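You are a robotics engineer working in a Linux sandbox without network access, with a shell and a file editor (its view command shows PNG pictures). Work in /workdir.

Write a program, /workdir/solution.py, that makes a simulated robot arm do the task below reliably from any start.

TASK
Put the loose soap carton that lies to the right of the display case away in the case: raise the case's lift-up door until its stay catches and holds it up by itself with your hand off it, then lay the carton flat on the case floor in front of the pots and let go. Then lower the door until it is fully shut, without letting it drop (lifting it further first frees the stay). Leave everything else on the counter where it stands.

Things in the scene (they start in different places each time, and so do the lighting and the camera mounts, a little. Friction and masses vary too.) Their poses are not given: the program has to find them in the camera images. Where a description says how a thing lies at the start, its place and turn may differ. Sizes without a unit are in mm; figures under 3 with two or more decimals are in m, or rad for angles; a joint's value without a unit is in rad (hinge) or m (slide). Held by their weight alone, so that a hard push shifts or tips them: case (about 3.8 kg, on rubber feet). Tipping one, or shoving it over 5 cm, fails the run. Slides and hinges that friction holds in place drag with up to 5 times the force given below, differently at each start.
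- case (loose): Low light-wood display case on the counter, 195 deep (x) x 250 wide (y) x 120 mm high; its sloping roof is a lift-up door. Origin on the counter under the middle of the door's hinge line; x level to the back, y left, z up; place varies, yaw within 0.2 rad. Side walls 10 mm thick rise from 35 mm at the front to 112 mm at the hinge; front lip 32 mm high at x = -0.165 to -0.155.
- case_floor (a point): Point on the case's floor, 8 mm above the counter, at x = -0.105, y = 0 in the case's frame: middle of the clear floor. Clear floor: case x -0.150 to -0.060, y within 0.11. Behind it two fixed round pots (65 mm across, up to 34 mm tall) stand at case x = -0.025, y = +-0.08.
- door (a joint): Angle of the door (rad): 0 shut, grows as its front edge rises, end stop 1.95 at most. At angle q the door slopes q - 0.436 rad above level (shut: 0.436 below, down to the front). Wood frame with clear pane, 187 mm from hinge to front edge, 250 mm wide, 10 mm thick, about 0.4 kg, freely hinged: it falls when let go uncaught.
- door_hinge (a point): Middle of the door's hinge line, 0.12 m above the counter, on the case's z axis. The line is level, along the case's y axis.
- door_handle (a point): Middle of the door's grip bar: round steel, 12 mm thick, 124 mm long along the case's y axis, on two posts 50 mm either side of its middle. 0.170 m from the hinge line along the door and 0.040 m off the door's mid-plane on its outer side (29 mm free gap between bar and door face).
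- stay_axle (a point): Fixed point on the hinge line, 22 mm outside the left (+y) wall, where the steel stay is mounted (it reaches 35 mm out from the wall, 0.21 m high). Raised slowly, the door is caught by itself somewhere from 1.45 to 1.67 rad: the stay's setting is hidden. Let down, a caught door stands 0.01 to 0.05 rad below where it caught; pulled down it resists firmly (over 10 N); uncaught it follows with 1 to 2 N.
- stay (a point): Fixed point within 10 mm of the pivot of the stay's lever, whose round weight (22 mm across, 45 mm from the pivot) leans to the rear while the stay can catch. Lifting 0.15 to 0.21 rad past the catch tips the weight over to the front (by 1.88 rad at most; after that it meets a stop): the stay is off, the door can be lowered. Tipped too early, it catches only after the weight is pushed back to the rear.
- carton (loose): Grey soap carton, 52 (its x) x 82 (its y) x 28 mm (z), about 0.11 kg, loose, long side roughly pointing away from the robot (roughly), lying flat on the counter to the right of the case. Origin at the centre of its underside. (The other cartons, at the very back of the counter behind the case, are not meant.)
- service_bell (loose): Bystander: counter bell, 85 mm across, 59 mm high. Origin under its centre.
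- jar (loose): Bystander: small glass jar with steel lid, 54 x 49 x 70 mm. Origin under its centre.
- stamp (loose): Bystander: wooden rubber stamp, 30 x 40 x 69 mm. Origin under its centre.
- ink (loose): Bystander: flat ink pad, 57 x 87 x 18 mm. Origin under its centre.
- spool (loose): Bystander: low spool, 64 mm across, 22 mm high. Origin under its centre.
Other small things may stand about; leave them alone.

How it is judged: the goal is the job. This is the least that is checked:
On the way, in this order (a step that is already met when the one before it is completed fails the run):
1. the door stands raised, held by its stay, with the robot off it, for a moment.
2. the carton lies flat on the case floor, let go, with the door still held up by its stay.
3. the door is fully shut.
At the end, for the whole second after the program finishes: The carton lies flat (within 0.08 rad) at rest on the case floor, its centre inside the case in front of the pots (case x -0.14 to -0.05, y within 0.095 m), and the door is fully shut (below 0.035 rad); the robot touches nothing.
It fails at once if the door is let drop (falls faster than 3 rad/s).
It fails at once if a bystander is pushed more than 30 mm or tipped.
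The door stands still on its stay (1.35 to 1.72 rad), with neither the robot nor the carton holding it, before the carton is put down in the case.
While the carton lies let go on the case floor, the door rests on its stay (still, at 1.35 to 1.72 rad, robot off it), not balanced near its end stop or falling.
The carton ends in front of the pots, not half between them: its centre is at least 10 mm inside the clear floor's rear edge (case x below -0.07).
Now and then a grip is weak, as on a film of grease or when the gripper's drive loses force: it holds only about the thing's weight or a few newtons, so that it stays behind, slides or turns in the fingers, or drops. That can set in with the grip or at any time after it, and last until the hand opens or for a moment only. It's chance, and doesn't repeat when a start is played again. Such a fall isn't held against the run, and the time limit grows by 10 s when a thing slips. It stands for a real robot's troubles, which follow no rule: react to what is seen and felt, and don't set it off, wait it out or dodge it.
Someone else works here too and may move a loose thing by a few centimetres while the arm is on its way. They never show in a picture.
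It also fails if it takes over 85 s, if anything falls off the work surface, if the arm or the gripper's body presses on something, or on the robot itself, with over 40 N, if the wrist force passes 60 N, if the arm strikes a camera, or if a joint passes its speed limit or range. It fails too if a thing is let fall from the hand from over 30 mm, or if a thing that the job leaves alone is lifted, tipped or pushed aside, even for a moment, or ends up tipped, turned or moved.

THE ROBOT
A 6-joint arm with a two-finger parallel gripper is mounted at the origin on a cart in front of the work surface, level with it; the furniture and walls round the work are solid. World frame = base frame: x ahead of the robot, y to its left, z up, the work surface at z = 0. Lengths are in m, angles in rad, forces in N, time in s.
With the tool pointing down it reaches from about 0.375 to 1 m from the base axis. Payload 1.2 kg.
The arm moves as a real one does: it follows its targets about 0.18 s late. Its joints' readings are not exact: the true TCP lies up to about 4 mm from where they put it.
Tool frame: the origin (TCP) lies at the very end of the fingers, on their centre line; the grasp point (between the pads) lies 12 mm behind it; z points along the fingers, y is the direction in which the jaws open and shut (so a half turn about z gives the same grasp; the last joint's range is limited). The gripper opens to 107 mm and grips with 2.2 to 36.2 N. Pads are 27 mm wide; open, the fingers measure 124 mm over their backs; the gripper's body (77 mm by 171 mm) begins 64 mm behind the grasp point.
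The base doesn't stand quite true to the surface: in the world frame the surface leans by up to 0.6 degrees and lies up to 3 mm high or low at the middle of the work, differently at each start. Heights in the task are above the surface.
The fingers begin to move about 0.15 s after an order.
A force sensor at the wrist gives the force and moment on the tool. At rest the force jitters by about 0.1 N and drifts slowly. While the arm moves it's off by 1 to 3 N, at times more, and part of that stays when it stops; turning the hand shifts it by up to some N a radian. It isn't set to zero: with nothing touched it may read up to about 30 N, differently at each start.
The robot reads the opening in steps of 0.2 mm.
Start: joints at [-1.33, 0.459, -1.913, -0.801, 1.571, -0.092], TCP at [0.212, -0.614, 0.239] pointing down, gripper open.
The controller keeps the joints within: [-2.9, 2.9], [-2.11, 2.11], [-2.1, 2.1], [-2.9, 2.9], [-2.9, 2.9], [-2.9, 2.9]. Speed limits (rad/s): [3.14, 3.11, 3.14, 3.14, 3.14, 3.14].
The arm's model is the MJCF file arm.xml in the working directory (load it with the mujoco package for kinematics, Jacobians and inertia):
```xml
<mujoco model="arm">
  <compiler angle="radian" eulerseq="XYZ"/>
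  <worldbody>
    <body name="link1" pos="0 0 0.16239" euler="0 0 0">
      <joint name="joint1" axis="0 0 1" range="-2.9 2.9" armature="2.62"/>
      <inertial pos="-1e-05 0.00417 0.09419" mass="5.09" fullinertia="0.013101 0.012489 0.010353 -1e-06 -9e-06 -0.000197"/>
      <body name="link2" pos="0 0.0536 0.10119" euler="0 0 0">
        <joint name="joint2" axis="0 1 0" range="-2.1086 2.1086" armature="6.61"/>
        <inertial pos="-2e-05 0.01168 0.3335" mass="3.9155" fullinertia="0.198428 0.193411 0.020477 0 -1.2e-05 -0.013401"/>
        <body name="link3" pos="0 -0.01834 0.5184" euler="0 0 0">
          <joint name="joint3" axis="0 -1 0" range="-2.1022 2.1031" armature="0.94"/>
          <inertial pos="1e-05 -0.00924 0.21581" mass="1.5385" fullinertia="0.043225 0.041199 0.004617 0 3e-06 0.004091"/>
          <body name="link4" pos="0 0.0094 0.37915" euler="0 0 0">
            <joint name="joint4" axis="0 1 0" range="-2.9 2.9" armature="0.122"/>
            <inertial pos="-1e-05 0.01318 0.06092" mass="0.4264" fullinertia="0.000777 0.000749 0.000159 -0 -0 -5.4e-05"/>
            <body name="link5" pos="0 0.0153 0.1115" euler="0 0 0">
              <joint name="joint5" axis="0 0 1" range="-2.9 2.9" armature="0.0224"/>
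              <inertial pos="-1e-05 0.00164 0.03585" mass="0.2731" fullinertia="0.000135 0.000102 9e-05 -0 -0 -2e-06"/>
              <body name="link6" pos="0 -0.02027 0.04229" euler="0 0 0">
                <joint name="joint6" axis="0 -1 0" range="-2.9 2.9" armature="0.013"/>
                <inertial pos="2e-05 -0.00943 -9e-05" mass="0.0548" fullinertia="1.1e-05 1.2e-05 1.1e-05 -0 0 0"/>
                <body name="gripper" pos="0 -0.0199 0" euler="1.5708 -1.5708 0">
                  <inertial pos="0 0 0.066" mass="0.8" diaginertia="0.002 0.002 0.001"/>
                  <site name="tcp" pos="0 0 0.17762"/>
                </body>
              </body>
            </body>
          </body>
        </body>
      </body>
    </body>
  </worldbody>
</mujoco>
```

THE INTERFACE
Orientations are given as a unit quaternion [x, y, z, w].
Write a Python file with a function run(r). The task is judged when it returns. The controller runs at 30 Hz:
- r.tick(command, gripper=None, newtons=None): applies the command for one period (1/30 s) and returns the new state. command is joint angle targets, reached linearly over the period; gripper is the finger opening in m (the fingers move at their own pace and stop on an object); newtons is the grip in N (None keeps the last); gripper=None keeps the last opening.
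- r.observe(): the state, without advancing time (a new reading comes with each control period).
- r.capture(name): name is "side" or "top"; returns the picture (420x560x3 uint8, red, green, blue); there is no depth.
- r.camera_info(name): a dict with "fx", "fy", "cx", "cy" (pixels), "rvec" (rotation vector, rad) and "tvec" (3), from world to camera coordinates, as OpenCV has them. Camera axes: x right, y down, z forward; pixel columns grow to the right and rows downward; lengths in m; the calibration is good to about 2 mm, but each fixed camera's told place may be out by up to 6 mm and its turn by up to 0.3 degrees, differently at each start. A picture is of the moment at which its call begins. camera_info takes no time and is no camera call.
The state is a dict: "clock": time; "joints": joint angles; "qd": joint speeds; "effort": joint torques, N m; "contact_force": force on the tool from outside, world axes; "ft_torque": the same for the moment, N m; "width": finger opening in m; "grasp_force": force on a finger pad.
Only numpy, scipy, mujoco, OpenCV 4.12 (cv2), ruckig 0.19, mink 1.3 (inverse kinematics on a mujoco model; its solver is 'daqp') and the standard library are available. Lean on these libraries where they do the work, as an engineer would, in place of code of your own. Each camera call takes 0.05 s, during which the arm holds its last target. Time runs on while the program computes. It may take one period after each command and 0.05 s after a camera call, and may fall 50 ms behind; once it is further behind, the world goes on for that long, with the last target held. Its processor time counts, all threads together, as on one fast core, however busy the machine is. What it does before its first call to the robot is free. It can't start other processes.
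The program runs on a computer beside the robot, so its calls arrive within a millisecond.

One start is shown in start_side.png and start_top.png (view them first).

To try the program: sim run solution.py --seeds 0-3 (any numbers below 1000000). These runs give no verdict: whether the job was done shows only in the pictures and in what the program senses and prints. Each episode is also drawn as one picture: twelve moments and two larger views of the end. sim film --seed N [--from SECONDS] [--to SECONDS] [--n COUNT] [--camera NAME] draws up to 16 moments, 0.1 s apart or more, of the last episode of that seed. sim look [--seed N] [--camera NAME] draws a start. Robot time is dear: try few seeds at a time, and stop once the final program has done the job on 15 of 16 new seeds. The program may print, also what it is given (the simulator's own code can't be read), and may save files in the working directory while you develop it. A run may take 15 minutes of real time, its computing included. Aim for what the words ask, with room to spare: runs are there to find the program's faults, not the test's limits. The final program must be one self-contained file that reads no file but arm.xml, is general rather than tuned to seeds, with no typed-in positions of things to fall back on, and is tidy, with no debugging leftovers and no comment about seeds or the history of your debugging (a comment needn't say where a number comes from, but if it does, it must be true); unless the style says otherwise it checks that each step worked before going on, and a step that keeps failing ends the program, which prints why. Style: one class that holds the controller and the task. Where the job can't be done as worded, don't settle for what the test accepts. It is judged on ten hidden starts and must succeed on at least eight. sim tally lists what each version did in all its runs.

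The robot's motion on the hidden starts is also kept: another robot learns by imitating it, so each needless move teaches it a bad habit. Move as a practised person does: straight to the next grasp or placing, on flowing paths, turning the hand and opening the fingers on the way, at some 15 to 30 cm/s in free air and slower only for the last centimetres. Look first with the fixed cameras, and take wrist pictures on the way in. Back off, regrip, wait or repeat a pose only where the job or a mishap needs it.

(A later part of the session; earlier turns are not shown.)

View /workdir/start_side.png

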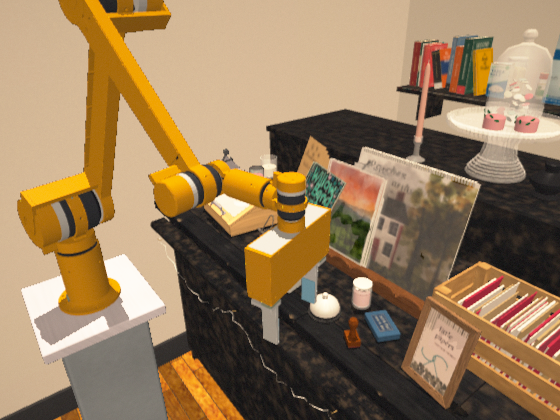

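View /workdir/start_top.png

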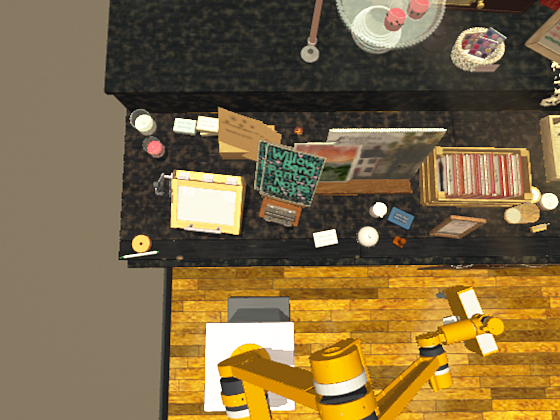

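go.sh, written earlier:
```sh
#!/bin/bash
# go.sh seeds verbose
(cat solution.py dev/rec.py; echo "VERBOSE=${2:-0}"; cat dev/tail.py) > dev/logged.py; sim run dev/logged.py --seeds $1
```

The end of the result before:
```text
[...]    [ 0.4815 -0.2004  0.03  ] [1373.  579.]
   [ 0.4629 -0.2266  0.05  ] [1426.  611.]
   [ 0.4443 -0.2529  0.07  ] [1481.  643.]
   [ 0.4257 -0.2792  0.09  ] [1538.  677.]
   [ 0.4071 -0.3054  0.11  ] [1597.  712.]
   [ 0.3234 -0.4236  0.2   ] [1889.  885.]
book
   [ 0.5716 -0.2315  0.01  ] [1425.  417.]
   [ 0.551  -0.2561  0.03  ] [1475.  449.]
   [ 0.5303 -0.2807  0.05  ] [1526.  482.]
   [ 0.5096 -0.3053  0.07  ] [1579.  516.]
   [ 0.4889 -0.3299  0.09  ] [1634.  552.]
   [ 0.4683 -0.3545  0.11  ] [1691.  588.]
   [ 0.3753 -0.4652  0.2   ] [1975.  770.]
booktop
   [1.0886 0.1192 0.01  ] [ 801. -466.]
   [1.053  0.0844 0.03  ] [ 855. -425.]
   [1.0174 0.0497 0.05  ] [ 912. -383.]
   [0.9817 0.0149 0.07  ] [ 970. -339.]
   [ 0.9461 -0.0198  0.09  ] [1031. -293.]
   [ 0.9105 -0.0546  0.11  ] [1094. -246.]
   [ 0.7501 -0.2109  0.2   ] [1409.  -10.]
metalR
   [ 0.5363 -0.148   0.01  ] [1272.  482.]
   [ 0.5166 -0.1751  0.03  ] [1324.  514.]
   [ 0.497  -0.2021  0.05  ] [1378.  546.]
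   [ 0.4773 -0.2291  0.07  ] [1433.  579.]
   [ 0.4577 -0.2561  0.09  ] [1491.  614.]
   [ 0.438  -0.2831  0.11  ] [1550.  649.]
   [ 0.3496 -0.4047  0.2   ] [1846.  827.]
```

```bash
cd /workdir && export OMP_NUM_THREADS=1 OPENBLAS_NUM_THREADS=1; cp solution.py dev/v_prev.py; cat > dev/e.py <<'E'
from ed import *
sub("""        light = (value > np.percentile(value, 25) + 60).astype(np.uint8)
        light = cv2.morphologyEx(light, cv2.MORPH_OPEN, np.ones((2, 2)))
""","""        light = binary_opening(value > np.percentile(value, 25) + 60, np.ones((2, 2))).astype(np.uint8)
""")
sub("from scipy.optimize","from scipy.ndimage import binary_opening\nfrom scipy.optimize")
sub("""            elif area > 2e-4:                                                 # a small bystander, or a display
                heights[blob] = .072 if radius < .05 else .12
""","""            elif radius > .05:                                                # a display: low foot, leaning back
                heights[blob] = np.minimum(.035 + 3 * depth[blob], .12)
            elif area > 2e-4:                                                 # a small bystander
                heights[blob] = .072
""")
E
python dev/e.py; python dev/b.py; cat > dev/d.py <<'E'
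from chk import *
for f in sorted(glob.glob('data/r_*'),key=os.path.getmtime):
    D,T,view=replay(f);print(f,T.carton,round((T.carton[2]+np.pi/2)%np.pi-np.pi/2,2),T.case)
E
python dev/d.py
```

View /workdir/m.png

```text
data/r_-0.10267.pkl
[ 0.5779 -0.4672 -0.6691] [np.float64(0.007), np.float64(0.05), np.float64(0.03)]
[ 0.5102 -0.4124 -0.7547] [np.float64(0.006), np.float64(0.05), np.float64(0.03)]
[ 0.4349 -0.3515 -0.829 ] [np.float64(0.006), np.float64(0.05), np.float64(0.03)]
[ 0.3531 -0.2854 -0.891 ] [np.float64(0.007), np.float64(0.05), np.float64(0.031)]
[ 0.266  -0.215  -0.9397] [np.float64(0.008), np.float64(0.05), np.float64(0.032)]
[ 0.1749 -0.1414 -0.9744] [np.float64(0.008), np.float64(0.05), np.float64(0.034)]
data/r_-0.08383.pkl [ 0.4279 -0.3442  0.0981] 0.1 [0.6485 0.1255 0.0239]
data/r_-0.08953.pkl [ 0.459  -0.2657  2.7285] -0.41 [0.6462 0.2138 0.1769]
data/r_-0.08777.pkl [ 0.4676 -0.3401  2.9545] -0.19 [0.608  0.1654 0.0308]
data/r_-0.08598.pkl [ 0.4953 -0.3187  0.573 ] 0.57 [0.669  0.1935 0.0816]
data/r_-0.08693.pkl [ 0.4208 -0.3047 -0.0215] -0.02 [ 0.6244  0.1702 -0.0428]
data/r_-0.07753.pkl [ 0.4571 -0.2833  2.9157] -0.23 [0.6725 0.1338 0.0956]
data/r_-0.11714.pkl [ 0.5228 -0.3247  0.4699] 0.47 [ 0.6474  0.1318 -0.0499]
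data/r_-0.11149.pkl [ 0.5129 -0.2724  0.3529] 0.35 [0.6225 0.1807 0.0717]
data/r_-0.09031.pkl [ 0.4395 -0.2936  2.9004] -0.24 [ 0.6344  0.1456 -0.0049]
data/r_-0.08331.pkl [ 0.4507 -0.219   0.6654] 0.67 [0.645  0.1367 0.1106]
data/r_-0.10007.pkl [ 0.5214 -0.3442  2.6594] -0.48 [0.6251 0.2165 0.1336]
data/r_-0.11427.pkl [ 0.4957 -0.3232  0.5399] 0.54 [ 0.618   0.1877 -0.0647]
data/r_-0.07516.pkl [ 0.528  -0.3121  0.2126] 0.21 [ 0.6255  0.12   -0.2046]
data/r_-0.09809.pkl [ 0.4901 -0.2969  0.1438] 0.14 [0.6413 0.2007 0.0204]
data/r_-0.07964.pkl [ 0.4559 -0.2988  0.2904] 0.29 [ 0.6631  0.1353 -0.056 ]
data/r_-0.07605.pkl [ 0.4775 -0.3068  2.9773] -0.16 [ 0.6331  0.2179 -0.0843]
data/r_-0.09232.pkl [ 0.5024 -0.3025  2.638 ] -0.5 [0.6903 0.1958 0.1021]
data/r_-0.08244.pkl [ 0.44   -0.1919  3.0886] -0.05 [ 0.622   0.1447 -0.1307]
data/r_-0.05481.pkl [ 0.4393 -0.2521  2.8311] -0.31 [0.6813 0.1742 0.1446]
data/r_-0.10267.pkl [ 0.4844 -0.2668  0.891 ] 0.89 [ 0.6314  0.2032 -0.0676]
```

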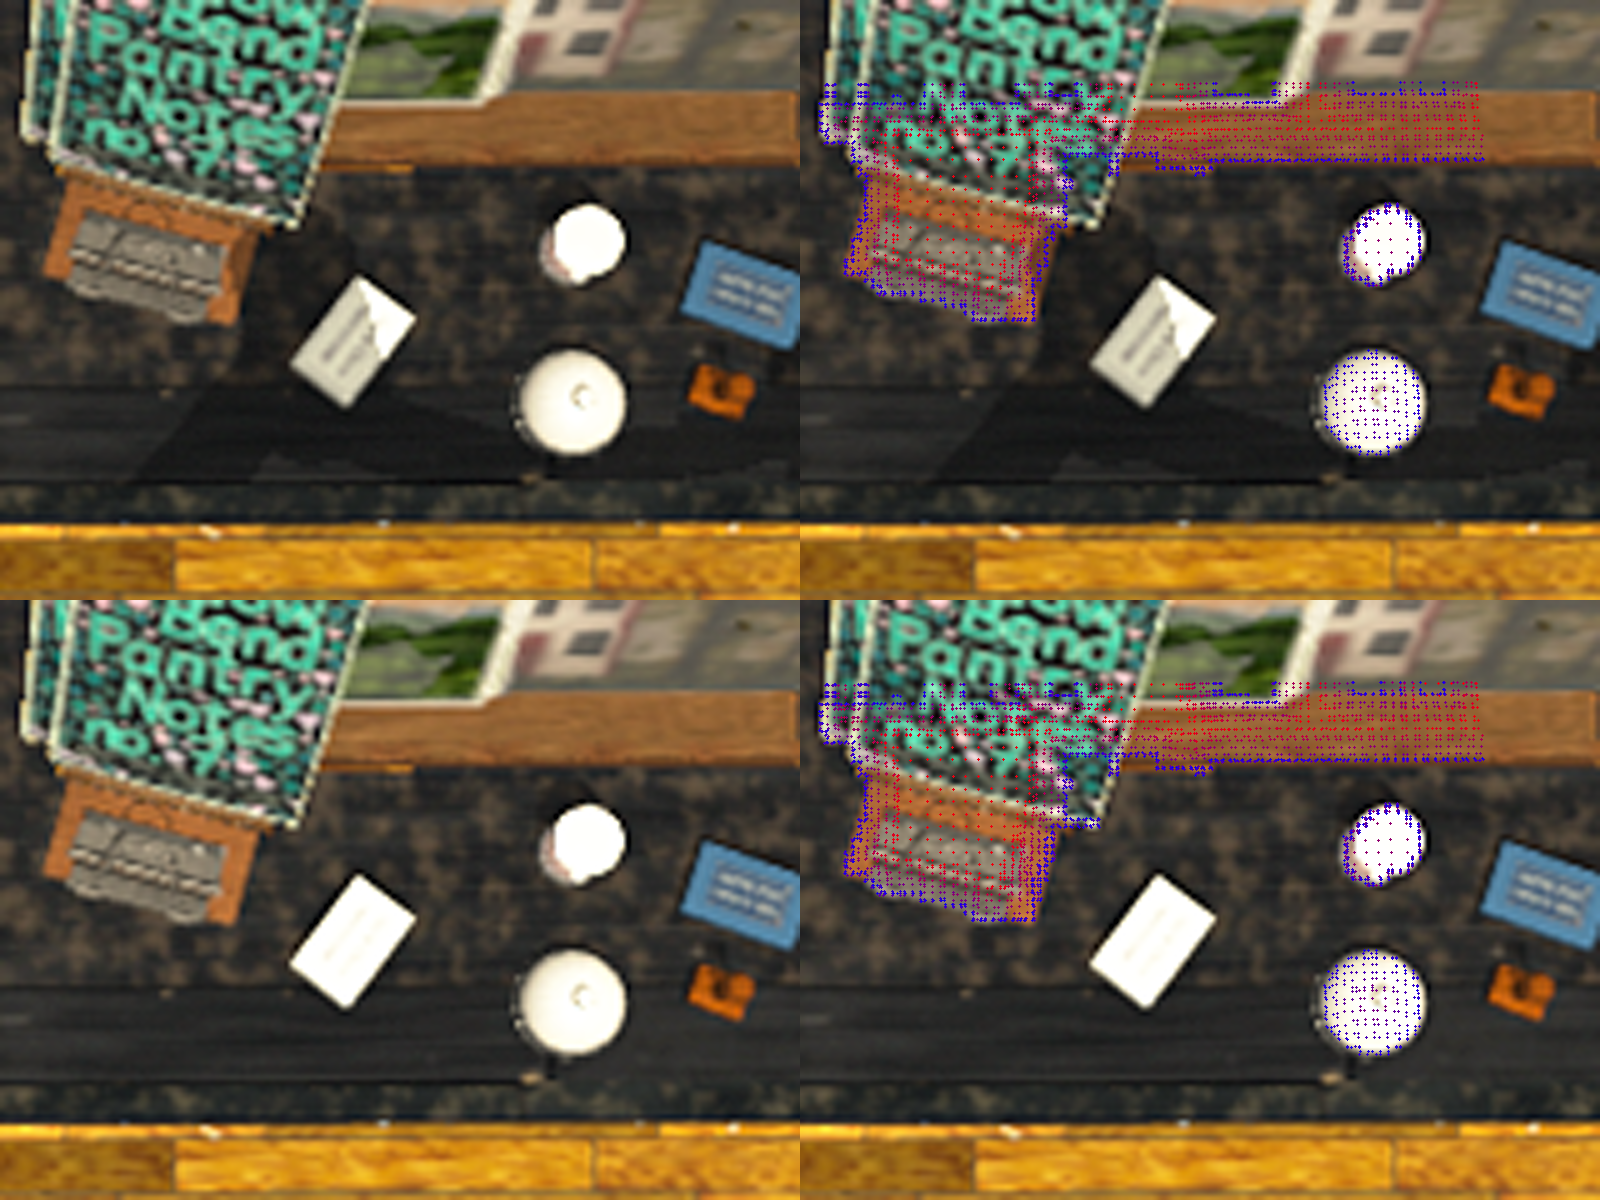

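```bash
cd /workdir && export OMP_NUM_THREADS=1 OPENBLAS_NUM_THREADS=1; cat > dev/e.py <<'E'
from ed import *
sub("""        value = cv2.remap(view.image, pixels, None, cv2.INTER_LINEAR).max(2)
        light = binary_opening(value > np.percentile(value, 25) + 60, np.ones((2, 2))).astype(np.uint8)
""","""        colour = cv2.remap(view.image, pixels, None, cv2.INTER_LINEAR).astype(int)
        value, greenish = colour.max(2), colour[..., GREEN] - colour[..., RED] > 12
        light = binary_opening(greenish | (value > np.percentile(value, 25) + 60), np.ones((2, 2))).astype(np.uint8)
""")
sub(".035 + 3 * depth",".035 + 2 * depth")
E
python dev/e.py; python dev/b.py; cat > dev/syn.py <<'E'
from chk import *
rng=np.random.default_rng(0);bad=0;n=0;out=[];G=[]
for f in sorted(glob.glob('data/r_*'),key=os.path.getmtime):
    D,T,view=replay(f);T.rest_angle=1.5
    im=cv2.resize(view(0).image[160:280,240:400,::-1],None,fx=2.2,fy=2.2)
    for P,u in zip(T.clutter,T.project(T.cameras['top'],T.clutter)): cv2.circle(im,((u-(240,160)+.5)*2.2).astype(int),0,(255-int(P[2]*2000),0,int(P[2]*2000)),-1)
    out.append(im);own=T.carton.copy()
    for j in range(16):
        T.carton=own if j==0 else np.array([rng.uniform(.41,.53),rng.uniform(-.35,-.19),rng.uniform(-.6,.95)])
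        d=np.linalg.norm(np.maximum(abs(T.to_local(T.carton,T.clutter[T.clutter[:,2]<.02])[:,:2])-CARTON[:2]/2,0),axis=1).min()
        if d<.025 and j: continue
        n+=1;T.rest_angle=rng.uniform(1.41,1.65);T.step*=0
        try:
            g=T.plan_grasp();T.shape_hand(g);T.q=T.ik(g.point,T.hand(g.heading,g.tilt));T.fk(T.q);gap=T.gap(HAND,T.clutter)
            g.place=T.plan_place(g);c=T.way_to_case(g)
            m=1
            for q in T.spline([T.q]+c)(np.linspace(0,1,60)):
                T.fk(q);m=min(m,T.gap(('load','fingers','palm'),T.clutter))
            G.append((gap,m,g.tilt))
            if j==0 or min(gap,m)<.004: print(j,T.carton,'d%.0f w%.0f h%.0f t%.0f>%.0f gap%.0f carry%.0f'%(d*1e3,g.width*1e3,np.degrees(g.heading),np.degrees(g.tilt),np.degrees(g.place.tilt),gap*1e3,m*1e3))
        except Failure as e: bad+=1;print('  FAIL',j,T.carton,'d%.0f'%(d*1e3),e)
print(n,bad,np.percentile(G,[2,10,50],axis=0))
cv2.imwrite('m.png',np.vstack([np.hstack(out[i:i+5]) for i in range(0,20,5)]))
E
python dev/syn.py
```

View /workdir/m.png

```text
data/r_-0.10267.pkl
[ 0.5779 -0.4672 -0.6691] [np.float64(0.015), np.float64(0.05), np.float64(0.03)]
0 [ 0.4279 -0.3442  0.0981] d62 w82 h6 t48>48 gap37 carry14
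0 [ 0.459  -0.2657  2.7285] d55 w82 h-24 t48>48 gap34 carry17
0 [ 0.4676 -0.3401  2.9545] d47 w82 h-11 t48>48 gap22 carry22
0 [ 0.4953 -0.3187  0.573 ] d34 w52 h-57 t48>52 gap21 carry21
0 [ 0.4208 -0.3047 -0.0215] d53 w82 h-1 t48>48 gap28 carry28
0 [ 0.4571 -0.2833  2.9157] d69 w82 h-13 t48>48 gap49 carry18
0 [ 0.5228 -0.3247  0.4699] d52 w52 h-63 t41>51 gap25 carry25
0 [ 0.5129 -0.2724  0.3529] d41 w82 h20 t41>45 gap21 carry21
7 [ 0.5277 -0.2581  0.9242] d34 w52 h-37 t13>49 gap3 carry3
0 [ 0.4395 -0.2936  2.9004] d63 w82 h-14 t48>48 gap40 carry16
0 [ 0.4507 -0.219   0.6654] d41 w52 h-52 t48>48 gap17 carry17
0 [ 0.5214 -0.3442  2.6594] d34 w82 h-28 t48>48 gap22 carry22
0 [ 0.4957 -0.3232  0.5399] d56 w52 h-59 t48>54 gap24 carry24
0 [ 0.528  -0.3121  0.2126] d52 w82 h12 t48>50 gap28 carry27
0 [ 0.4901 -0.2969  0.1438] d69 w82 h8 t48>48 gap50 carry26
0 [ 0.4559 -0.2988  0.2904] d61 w52 h-73 t48>48 gap15 carry15
0 [ 0.4775 -0.3068  2.9773] d73 w82 h-9 t48>52 gap48 carry41
0 [ 0.5024 -0.3025  2.638 ] d69 w82 h-29 t48>48 gap26 carry23
0 [ 0.44   -0.1919  3.0886] d33 w82 h-3 t44>50 gap39 carry30
0 [ 0.4393 -0.2521  2.8311] d50 w82 h-18 t47>47 gap33 carry19
0 [ 0.4844 -0.2668  0.891 ] d54 w52 h-39 t48>56 gap15 carry15
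238 0 [[0.0115 0.0115 0.2269]
 [0.0145 0.0132 0.7156]
 [0.0338 0.0224 0.8378]]
```

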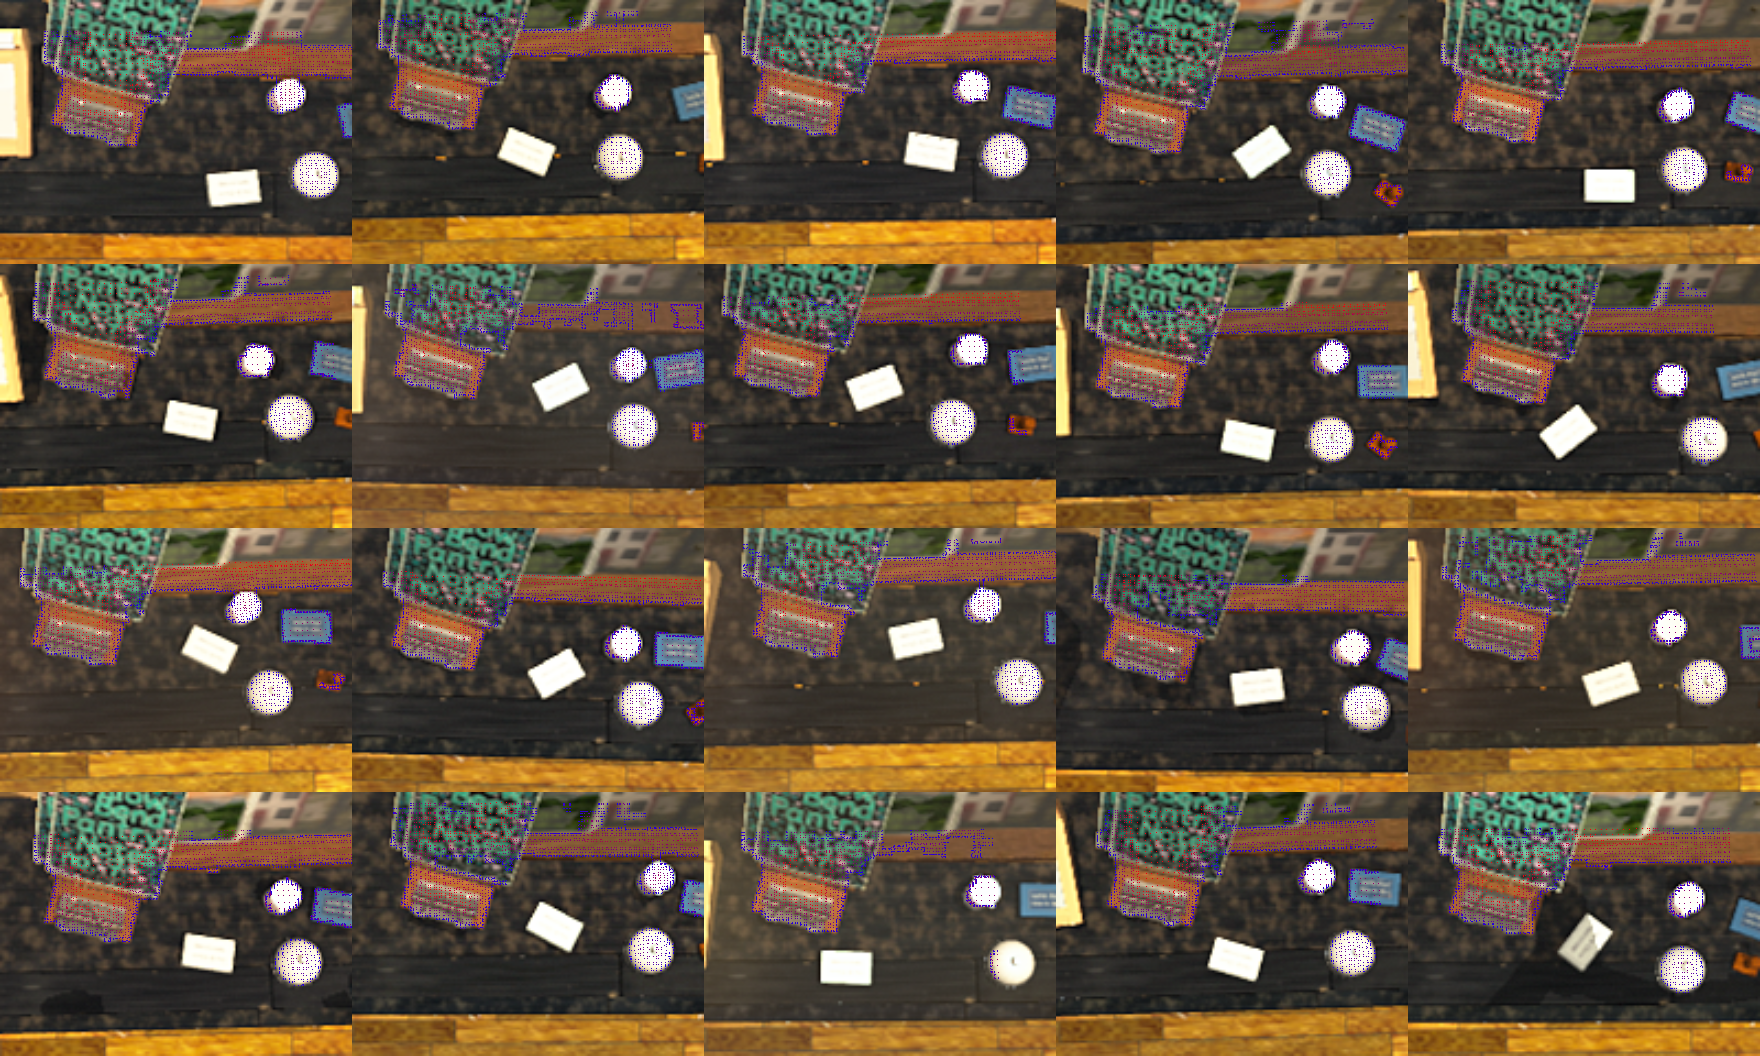

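```bash
cd /workdir && export OMP_NUM_THREADS=1 OPENBLAS_NUM_THREADS=1; cat > dev/e.py <<'E'
from ed import *
sub("""            elif radius > .05:                                                # a display: low foot, leaning back
                heights[blob] = np.minimum(.035 + 2 * depth[blob], .12)
""","""            elif radius > .05:                                                # a display, low at its wooden foot
                heights[blob] = np.clip(.035 + 2 * depth[blob], .072 * self.pale(colour[blob]), .12)
""")
E
python dev/e.py; python dev/syn.py | tail -12; awk 'length>120' solution.py; dev/go.sh 204 1 | tail -40
```

```text
0 [ 0.4957 -0.3232  0.5399] d56 w52 h-59 t48>54 gap24 carry23
0 [ 0.528  -0.3121  0.2126] d52 w82 h12 t48>50 gap28 carry25
0 [ 0.4901 -0.2969  0.1438] d69 w82 h8 t48>48 gap50 carry26
0 [ 0.4559 -0.2988  0.2904] d61 w52 h-73 t48>48 gap15 carry15
0 [ 0.4775 -0.3068  2.9773] d73 w82 h-9 t48>52 gap48 carry41
0 [ 0.5024 -0.3025  2.638 ] d69 w82 h-29 t48>48 gap26 carry18
0 [ 0.44   -0.1919  3.0886] d33 w82 h-3 t44>50 gap39 carry30
0 [ 0.4393 -0.2521  2.8311] d50 w82 h-18 t47>47 gap33 carry14
0 [ 0.4844 -0.2668  0.891 ] d54 w52 h-39 t48>56 gap15 carry15
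238 0 [[0.0105 0.0098 0.2269]
 [0.0145 0.013  0.7156]
 [0.0338 0.0223 0.8378]]
seed 204: ran (29.78 s)
  peaks (forces smoothed over 0.04 s; joint_speed as a share of its limit): {'wrist_N': 11.79, 'joint_speed': 0.48}
  printed:
    Done: the carton is in the case and the door is shut.
    saved data/r_-0.10267.pkl
    0.00 see_shut_case -> [ 0.6312  0.2032 -0.0676] 59ms
    0.00 see_carton -> [ 0.4844 -0.2668  0.891 ] 44ms
    3.58 see_shut_case -> [ 0.6313  0.2036 -0.0701] 12ms
    4.47 see_shut_case -> [ 0.6312  0.2032 -0.0659] 15ms
    5.22 see_shut_case -> [ 0.6312  0.2033 -0.0642] 20ms
    5.40 travel -> done p=[0.4614 0.2147 0.0829]
    6.00 grip_bar -> True w=0.0116 off=[ 0.0001 -0.      0.    ]
    6.00 see_shut_case -> [ 0.6311  0.2032 -0.0643] 16ms
    7.88 swing -> done a=1.350 give=-4.0
    8.78 swing -> done a=1.560 give=-4.0
    9.58 swing -> blocked a=1.484 give=-4.0
    9.62 see_carton -> [ 0.4843 -0.2666  0.9126] 16ms
    9.62 see_carton -> [ 0.4844 -0.2659  0.8999] 12ms
    9.85 plan_grasp -> heading=-0.658 tilt=0.838 width=0.052 3ms
    11.82 see_carton -> [ 0.4843 -0.2659  0.9003] 16ms
    12.77 see_carton -> [ 0.4842 -0.2662  0.9033] 12ms
    13.92 travel -> done p=[ 0.4755 -0.2598  0.0246]
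    13.95 plan_place -> centre=[-0.101  0.     0.   ] turn=0 tilt=0.978 72ms
    15.82 see_open_case -> [ 0.6295  0.2047 -0.0683] 8ms
    17.40 travel -> done p=[0.5163 0.2107 0.0653]
    18.27 creep -> None p=[0.5162 0.2111 0.0354]
    19.10 creep -> None p=[0.5194 0.211  0.0333]
    19.33 lay -> [0.5302 0.2101 1.5032] 37ms
    22.10 travel -> done p=[0.5832 0.2065 0.2871]
    22.10 carton_in_case -> True 6ms
    22.52 grip_bar -> True w=0.0113 off=[ 0.0001 -0.      0.    ]
    23.58 swing -> done a=1.764 give=0.3
    24.28 swing -> done a=1.534 give=1.4
    24.82 swing -> done a=1.404 give=2.2
    26.52 swing -> done a=0.120 give=2.2
    26.88 swing -> done a=0.025 give=2.2
    27.25 swing -> blocked a=0.015 give=2.4
    28.25 travel -> done p=[0.433  0.2176 0.1375]
seed 204 drawn, picture: /workdir/pics/film_55_204.png
1 run
```

View /workdir/pics/film_55_204.png

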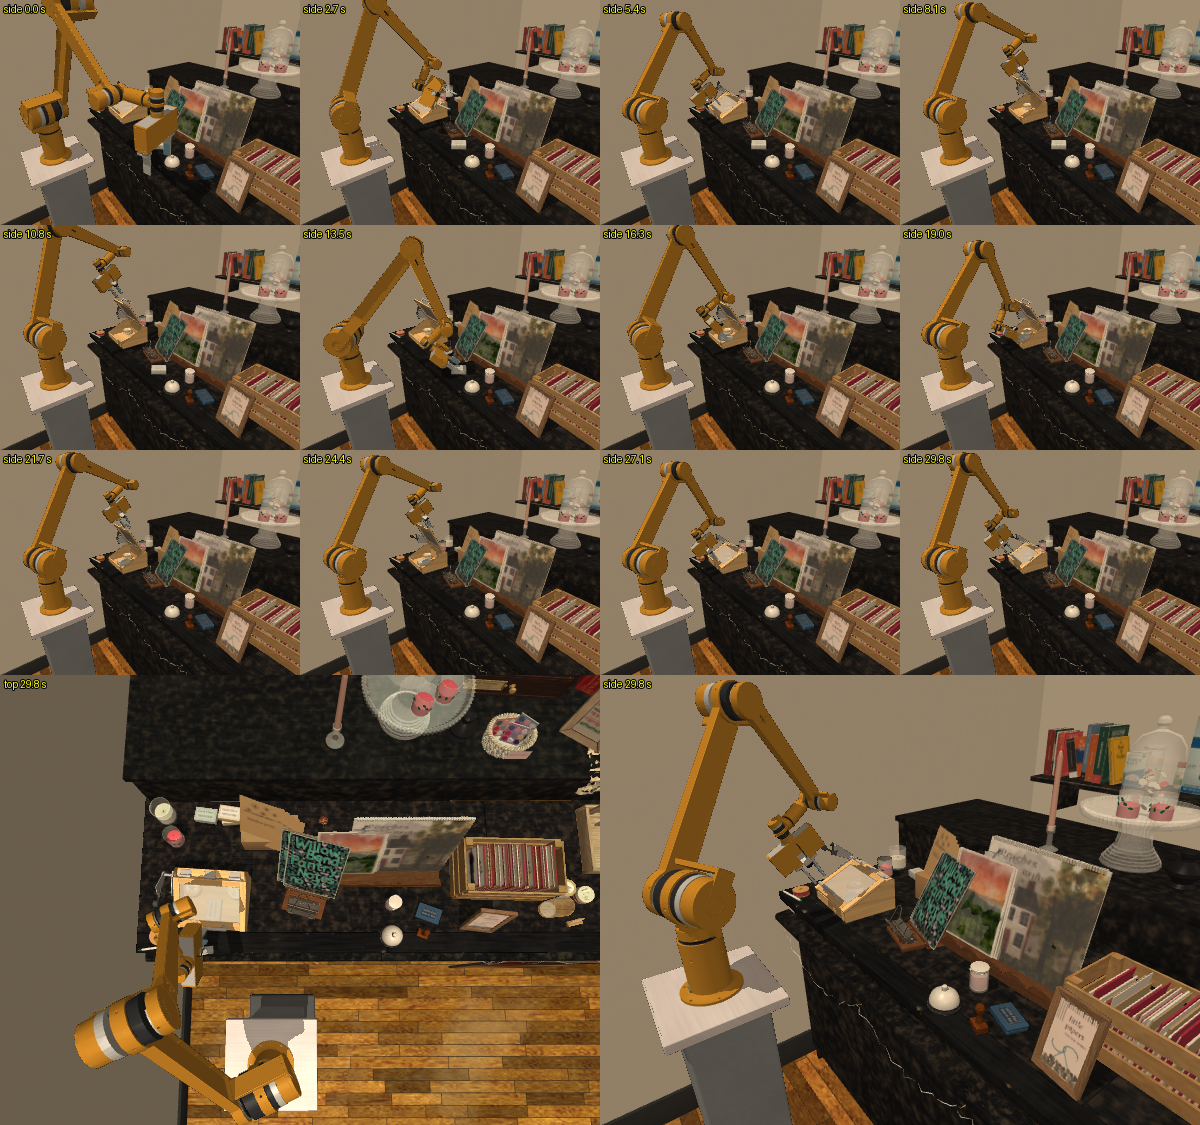

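```bash
cd /workdir && md5sum solution.py && sim run solution.py --seeds 300-307
```

```text
1883841c9686c754777a44db2b68ed83  solution.py
seed 300: ran (29.12 s)
  peaks (forces smoothed over 0.04 s; joint_speed as a share of its limit): {'wrist_N': 11.82, 'joint_speed': 0.48}; upsets: ['case was moved 15 mm at 4.3 s']
  printed:
    Done: the carton is in the case and the door is shut.
seed 301: ran (30.6 s, 0.05 s of it while the program computed)
  peaks (forces smoothed over 0.04 s; joint_speed as a share of its limit): {'wrist_N': 10.12, 'joint_speed': 0.48}; upsets: ['case was moved 23 mm at 4.1 s']
  printed:
    Done: the carton is in the case and the door is shut.
seed 302: ran (30.65 s)
  peaks (forces smoothed over 0.04 s; joint_speed as a share of its limit): {'wrist_N': 11.29, 'joint_speed': 0.48}; upsets: ['case was moved 35 mm at 3.8 s']
  printed:
    Done: the carton is in the case and the door is shut.
seed 303: ran (31.88 s)
  peaks (forces smoothed over 0.04 s; joint_speed as a share of its limit): {'wrist_N': 10.28, 'joint_speed': 0.48}
  printed:
    Done: the carton is in the case and the door is shut.
seed 304: ran (32.25 s)
  peaks (forces smoothed over 0.04 s; joint_speed as a share of its limit): {'wrist_N': 11.2, 'joint_speed': 0.48}
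  printed:
    Done: the carton is in the case and the door is shut.
seed 305: ran (28.69 s, 0.11 s of it while the program computed)
  peaks (forces smoothed over 0.04 s; joint_speed as a share of its limit): {'wrist_N': 11.02, 'joint_speed': 0.48}; upsets: ['case was moved 32 mm at 3.7 s']
  printed:
    Done: the carton is in the case and the door is shut.
seed 306: ran (31.55 s)
  peaks (forces smoothed over 0.04 s; joint_speed as a share of its limit): {'wrist_N': 11.13, 'joint_speed': 0.48}; upsets: ['case was moved 31 mm at 3.4 s']
  printed:
    Done: the carton is in the case and the door is shut.
seed 307: ran (35.85 s)
  peaks (forces smoothed over 0.04 s; joint_speed as a share of its limit): {'wrist_N': 11.6, 'joint_speed': 0.48}
  printed:
    Done: the carton is in the case and the door is shut.
seed 300 drawn, picture: /workdir/pics/film_63_300.png
seed 301 drawn, picture: /workdir/pics/film_63_301.png
seed 302 drawn, picture: /workdir/pics/film_63_302.png
seed 303 drawn, picture: /workdir/pics/film_63_303.png
seed 304 drawn, picture: /workdir/pics/film_63_304.png
seed 305 drawn, picture: /workdir/pics/film_63_305.png
seed 306 drawn, picture: /workdir/pics/film_63_306.png
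seed 307 drawn, picture: /workdir/pics/film_63_307.png
8 run
```

```bash
cd /workdir && sim run solution.py --seeds 308-315; cat > dev/ends.py <<'E'
import cv2,glob,numpy as np
T=[]
for s in range(300,316):
    im=cv2.imread(sorted(glob.glob(f'pics/film_*_{s}.png'))[-1])
    t=np.hstack([cv2.resize(im[835:975,140:460],None,fx=1.5,fy=1.5,interpolation=cv2.INTER_CUBIC),cv2.resize(im[820:960,770:910],None,fx=1.5,fy=1.5,interpolation=cv2.INTER_CUBIC)])
    cv2.putText(t,str(s),(3,18),0,.6,(0,255,255),2);T.append(t)
T+=[0*t]*2
cv2.imwrite('m.png',np.vstack([np.hstack(T[i:i+3]) for i in range(0,18,3)]))
E
python dev/ends.py
```

View /workdir/m.png

```text
seed 308: ran (29.68 s)
  peaks (forces smoothed over 0.04 s; joint_speed as a share of its limit): {'wrist_N': 11.3, 'joint_speed': 0.48}; upsets: ['case was moved 21 mm at 3.5 s']
  printed:
    Done: the carton is in the case and the door is shut.
seed 309: ran (31.57 s, 0.15 s of it while the program computed)
  peaks (forces smoothed over 0.04 s; joint_speed as a share of its limit): {'wrist_N': 11.45, 'joint_speed': 0.48}
  printed:
    Done: the carton is in the case and the door is shut.
seed 310: ran (31.72 s, 0.14 s of it while the program computed)
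  peaks (forces smoothed over 0.04 s; joint_speed as a share of its limit): {'wrist_N': 9.41, 'joint_speed': 0.48}
  printed:
    Done: the carton is in the case and the door is shut.
seed 311: ran (29.12 s, 0.07 s of it while the program computed)
  peaks (forces smoothed over 0.04 s; joint_speed as a share of its limit): {'wrist_N': 11.0, 'joint_speed': 0.48}
  printed:
    Done: the carton is in the case and the door is shut.
seed 312: ran (34.35 s)
  peaks (forces smoothed over 0.04 s; joint_speed as a share of its limit): {'wrist_N': 10.7, 'joint_speed': 0.48}; upsets: ['case was moved 31 mm at 4.7 s']
  printed:
    Done: the carton is in the case and the door is shut.
seed 313: ran (32.28 s)
  peaks (forces smoothed over 0.04 s; joint_speed as a share of its limit): {'wrist_N': 12.32, 'joint_speed': 0.48}; upsets: ['case was moved 16 mm at 3.7 s']
  printed:
    Done: the carton is in the case and the door is shut.
seed 314: ran (28.95 s)
  peaks (forces smoothed over 0.04 s; joint_speed as a share of its limit): {'wrist_N': 11.13, 'joint_speed': 0.48}; upsets: ['case was moved 18 mm at 4.4 s']
  printed:
    Done: the carton is in the case and the door is shut.
seed 315: ran (32.1 s, 0.08 s of it while the program computed)
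  peaks (forces smoothed over 0.04 s; joint_speed as a share of its limit): {'wrist_N': 10.74, 'joint_speed': 0.48}
  printed:
    Done: the carton is in the case and the door is shut.
seed 308 drawn, picture: /workdir/pics/film_71_308.png
seed 309 drawn, picture: /workdir/pics/film_71_309.png
seed 310 drawn, picture: /workdir/pics/film_71_310.png
seed 311 drawn, picture: /workdir/pics/film_71_311.png
seed 312 drawn, picture: /workdir/pics/film_71_312.png
seed 313 drawn, picture: /workdir/pics/film_71_313.png
seed 314 drawn, picture: /workdir/pics/film_71_314.png
seed 315 drawn, picture: /workdir/pics/film_71_315.png
8 run
```

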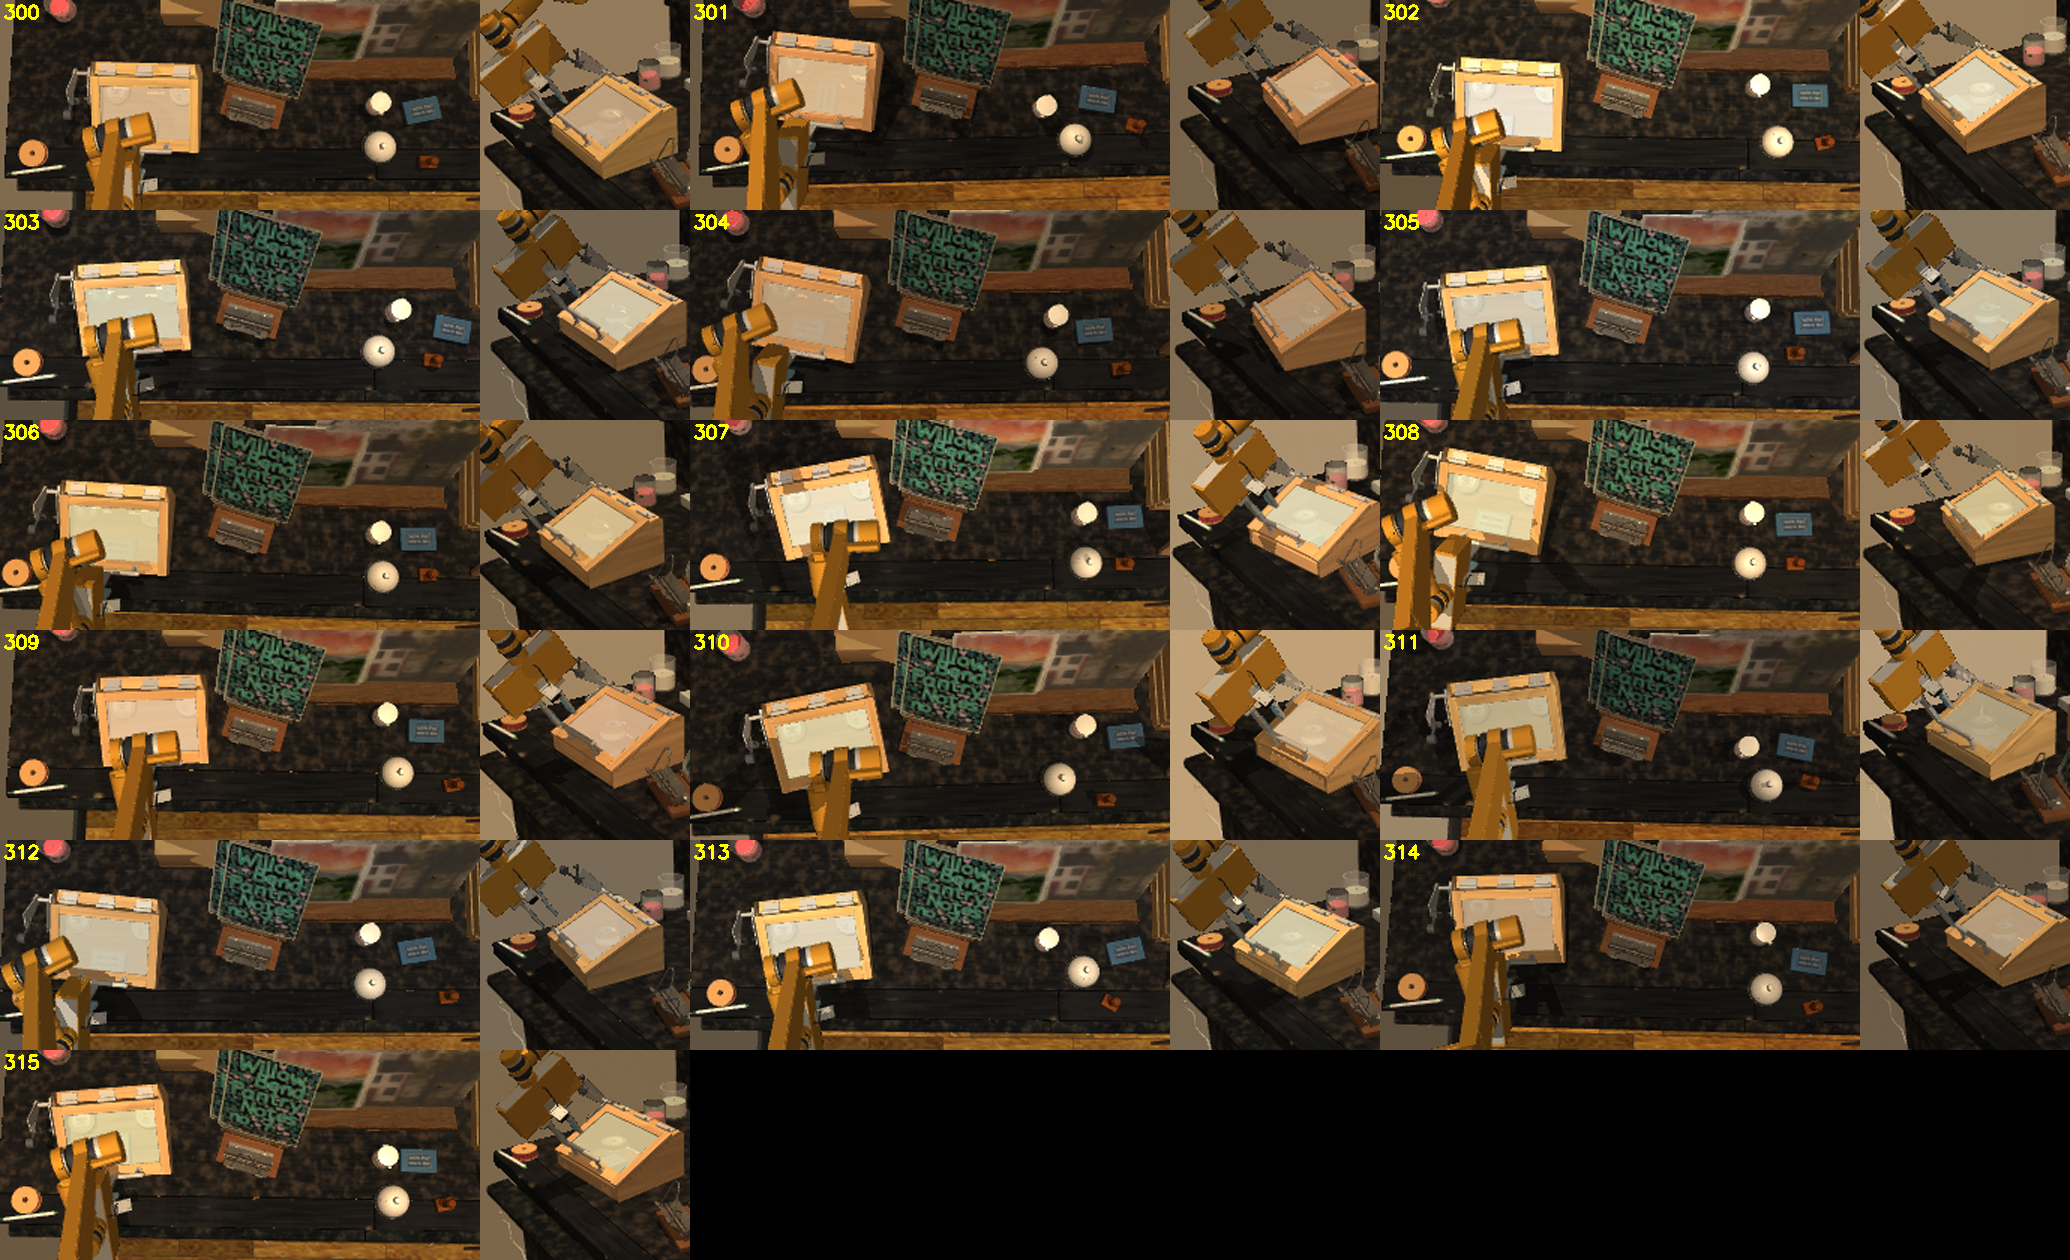

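```bash
cd /workdir && sim tally | tail -30; for p in 300:29.1 301:30.6 302:30.6 303:31.9 304:32.2 305:28.7 306:31.5 307:35.8 308:29.7 309:31.6 310:31.7 311:29.1 312:34.3 313:32.3 314:28.9 315:32.1; do s=${p%:*}; t=$(python -c "print(round(${p#*:}-7.2,1))"); sim film --seed $s --from $t --to $(python -c "print($t+.2)") --n 1 --camera side; done > dev/films.txt; cat dev/films.txt | head -4; python -c "
import cv2,re
print(cv2.imread(re.findall(r'/workdir/\S+png',open('dev/films.txt').read())[0]).shape)"
```

```text
versions 1-8: 27 runs
version 9, dev/logged.py: 1 runs, on seeds 11; peak wrist force 36 N, highest fall 0 mm, largest shift of a thing to be left alone 0 mm
version 10, dev/logged.py: 1 runs, on seeds 11; peak wrist force 24 N, highest fall 0 mm, largest shift of a thing to be left alone 0 mm
version 11, dev/logged.py: 1 runs, on seeds 12; peak wrist force 19 N, highest fall 61 mm, largest shift of a thing to be left alone 0 mm
version 12, dev/logged.py: 1 runs, on seeds 13; peak wrist force 11 N, highest fall 38 mm, largest shift of a thing to be left alone 0 mm
version 13, dev/logged.py: 1 runs, on seeds 11; peak wrist force 26 N, highest fall 0 mm, largest shift of a thing to be left alone 0 mm
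version 14, dev/logged.py: 4 runs, on seeds 14-17; peak wrist force 17 N, highest fall 0 mm, largest shift of a thing to be left alone 0 mm
version 15, solution.py: 8 runs, on seeds 100-107; peak wrist force 47 N, highest fall 0 mm, largest shift of a thing to be left alone 0 mm
version 16, dev/logged.py: 1 runs, on seeds 105; peak wrist force 47 N, highest fall 0 mm, largest shift of a thing to be left alone 0 mm
version 17, solution.py: 8 runs, on seeds 105,200-206; peak wrist force 18 N, highest fall 0 mm, largest shift of a thing to be left alone 0 mm
version 18, dev/logged.py: 1 runs, on seeds 204; peak wrist force 12 N, highest fall 0 mm, largest shift of a thing to be left alone 0 mm
version 19, dev/logged.py: 1 runs, on seeds 204; peak wrist force 12 N, highest fall 0 mm, largest shift of a thing to be left alone 0 mm
version 20, solution.py as it stands: 16 runs, on seeds 300-315; peak wrist force 12 N, highest fall 0 mm, largest shift of a thing to be left alone 0 mm
picture: /workdir/pics/part_4_300.png
picture: /workdir/pics/part_5_301.png
picture: /workdir/pics/part_6_302.png
picture: /workdir/pics/part_7_303.png
(450, 1200, 3)
```

```bash
cd /workdir && python -c "
import cv2,re,numpy as np
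F=re.findall(r'/workdir/\S+png',open('dev/films.txt').read())
T=[]
for f in F:
    t=cv2.resize(cv2.imread(f)[130:290,170:330],None,fx=2.5,fy=2.5,interpolation=cv2.INTER_CUBIC);cv2.putText(t,f[-7:-4],(3,20),0,.7,(0,255,255),2);T.append(t)
cv2.imwrite('m.png',np.vstack([np.hstack(T[i:i+4]) for i in range(0,16,4)]))"; md5sum solution.py; grep -n -i "seed\|debug\|print(\|open(" solution.py; wc -l solution.py
```

View /workdir/m.png

```text
1883841c9686c754777a44db2b68ed83  solution.py
1067:            print("Done: the carton is in the case and the door is shut.")
1069:            print(f"Stopped: {reason}.")
1073 solution.py
```

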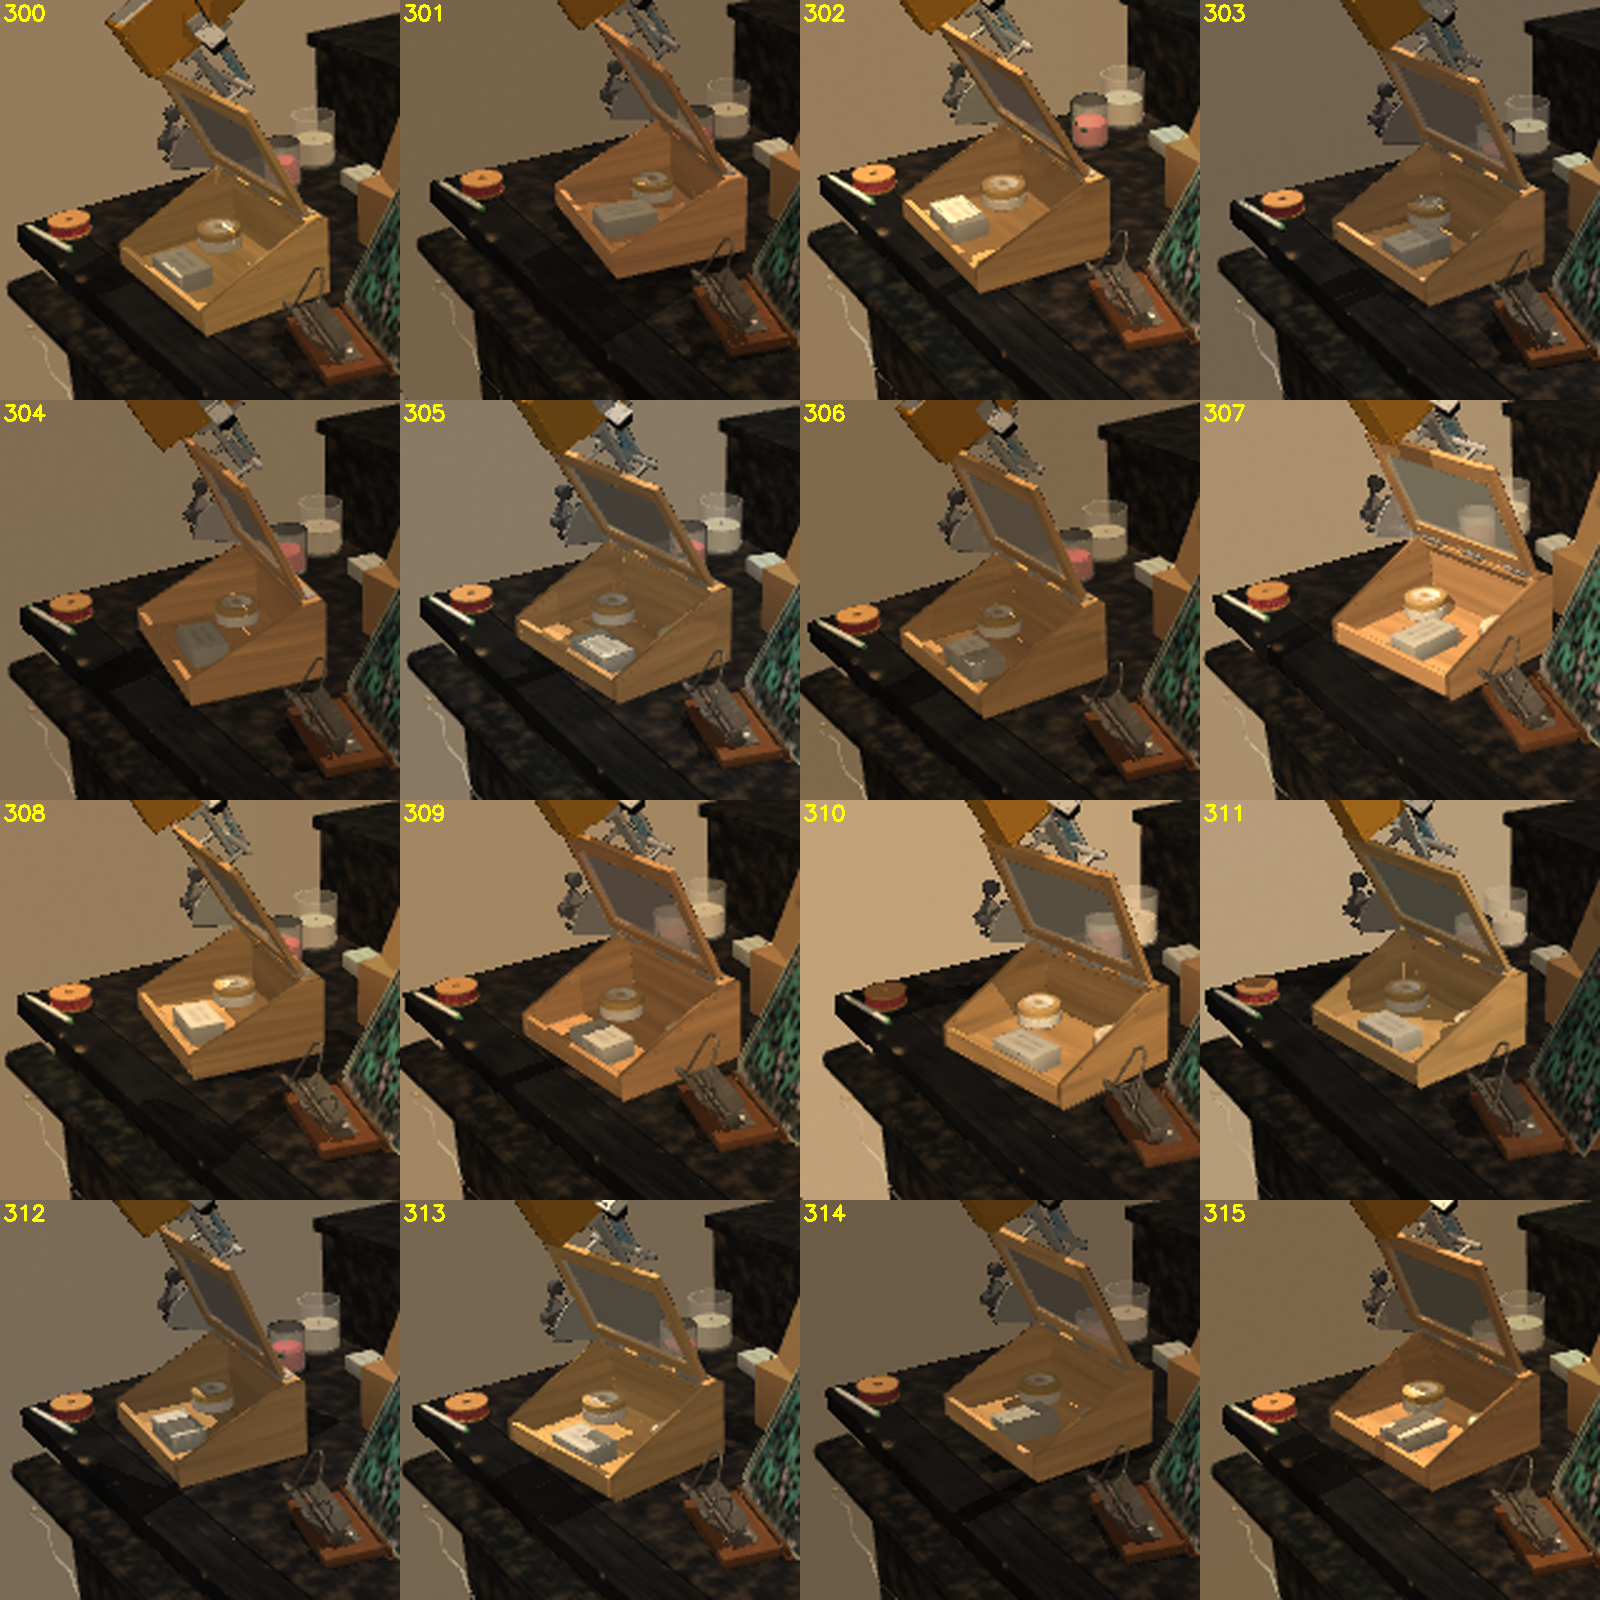

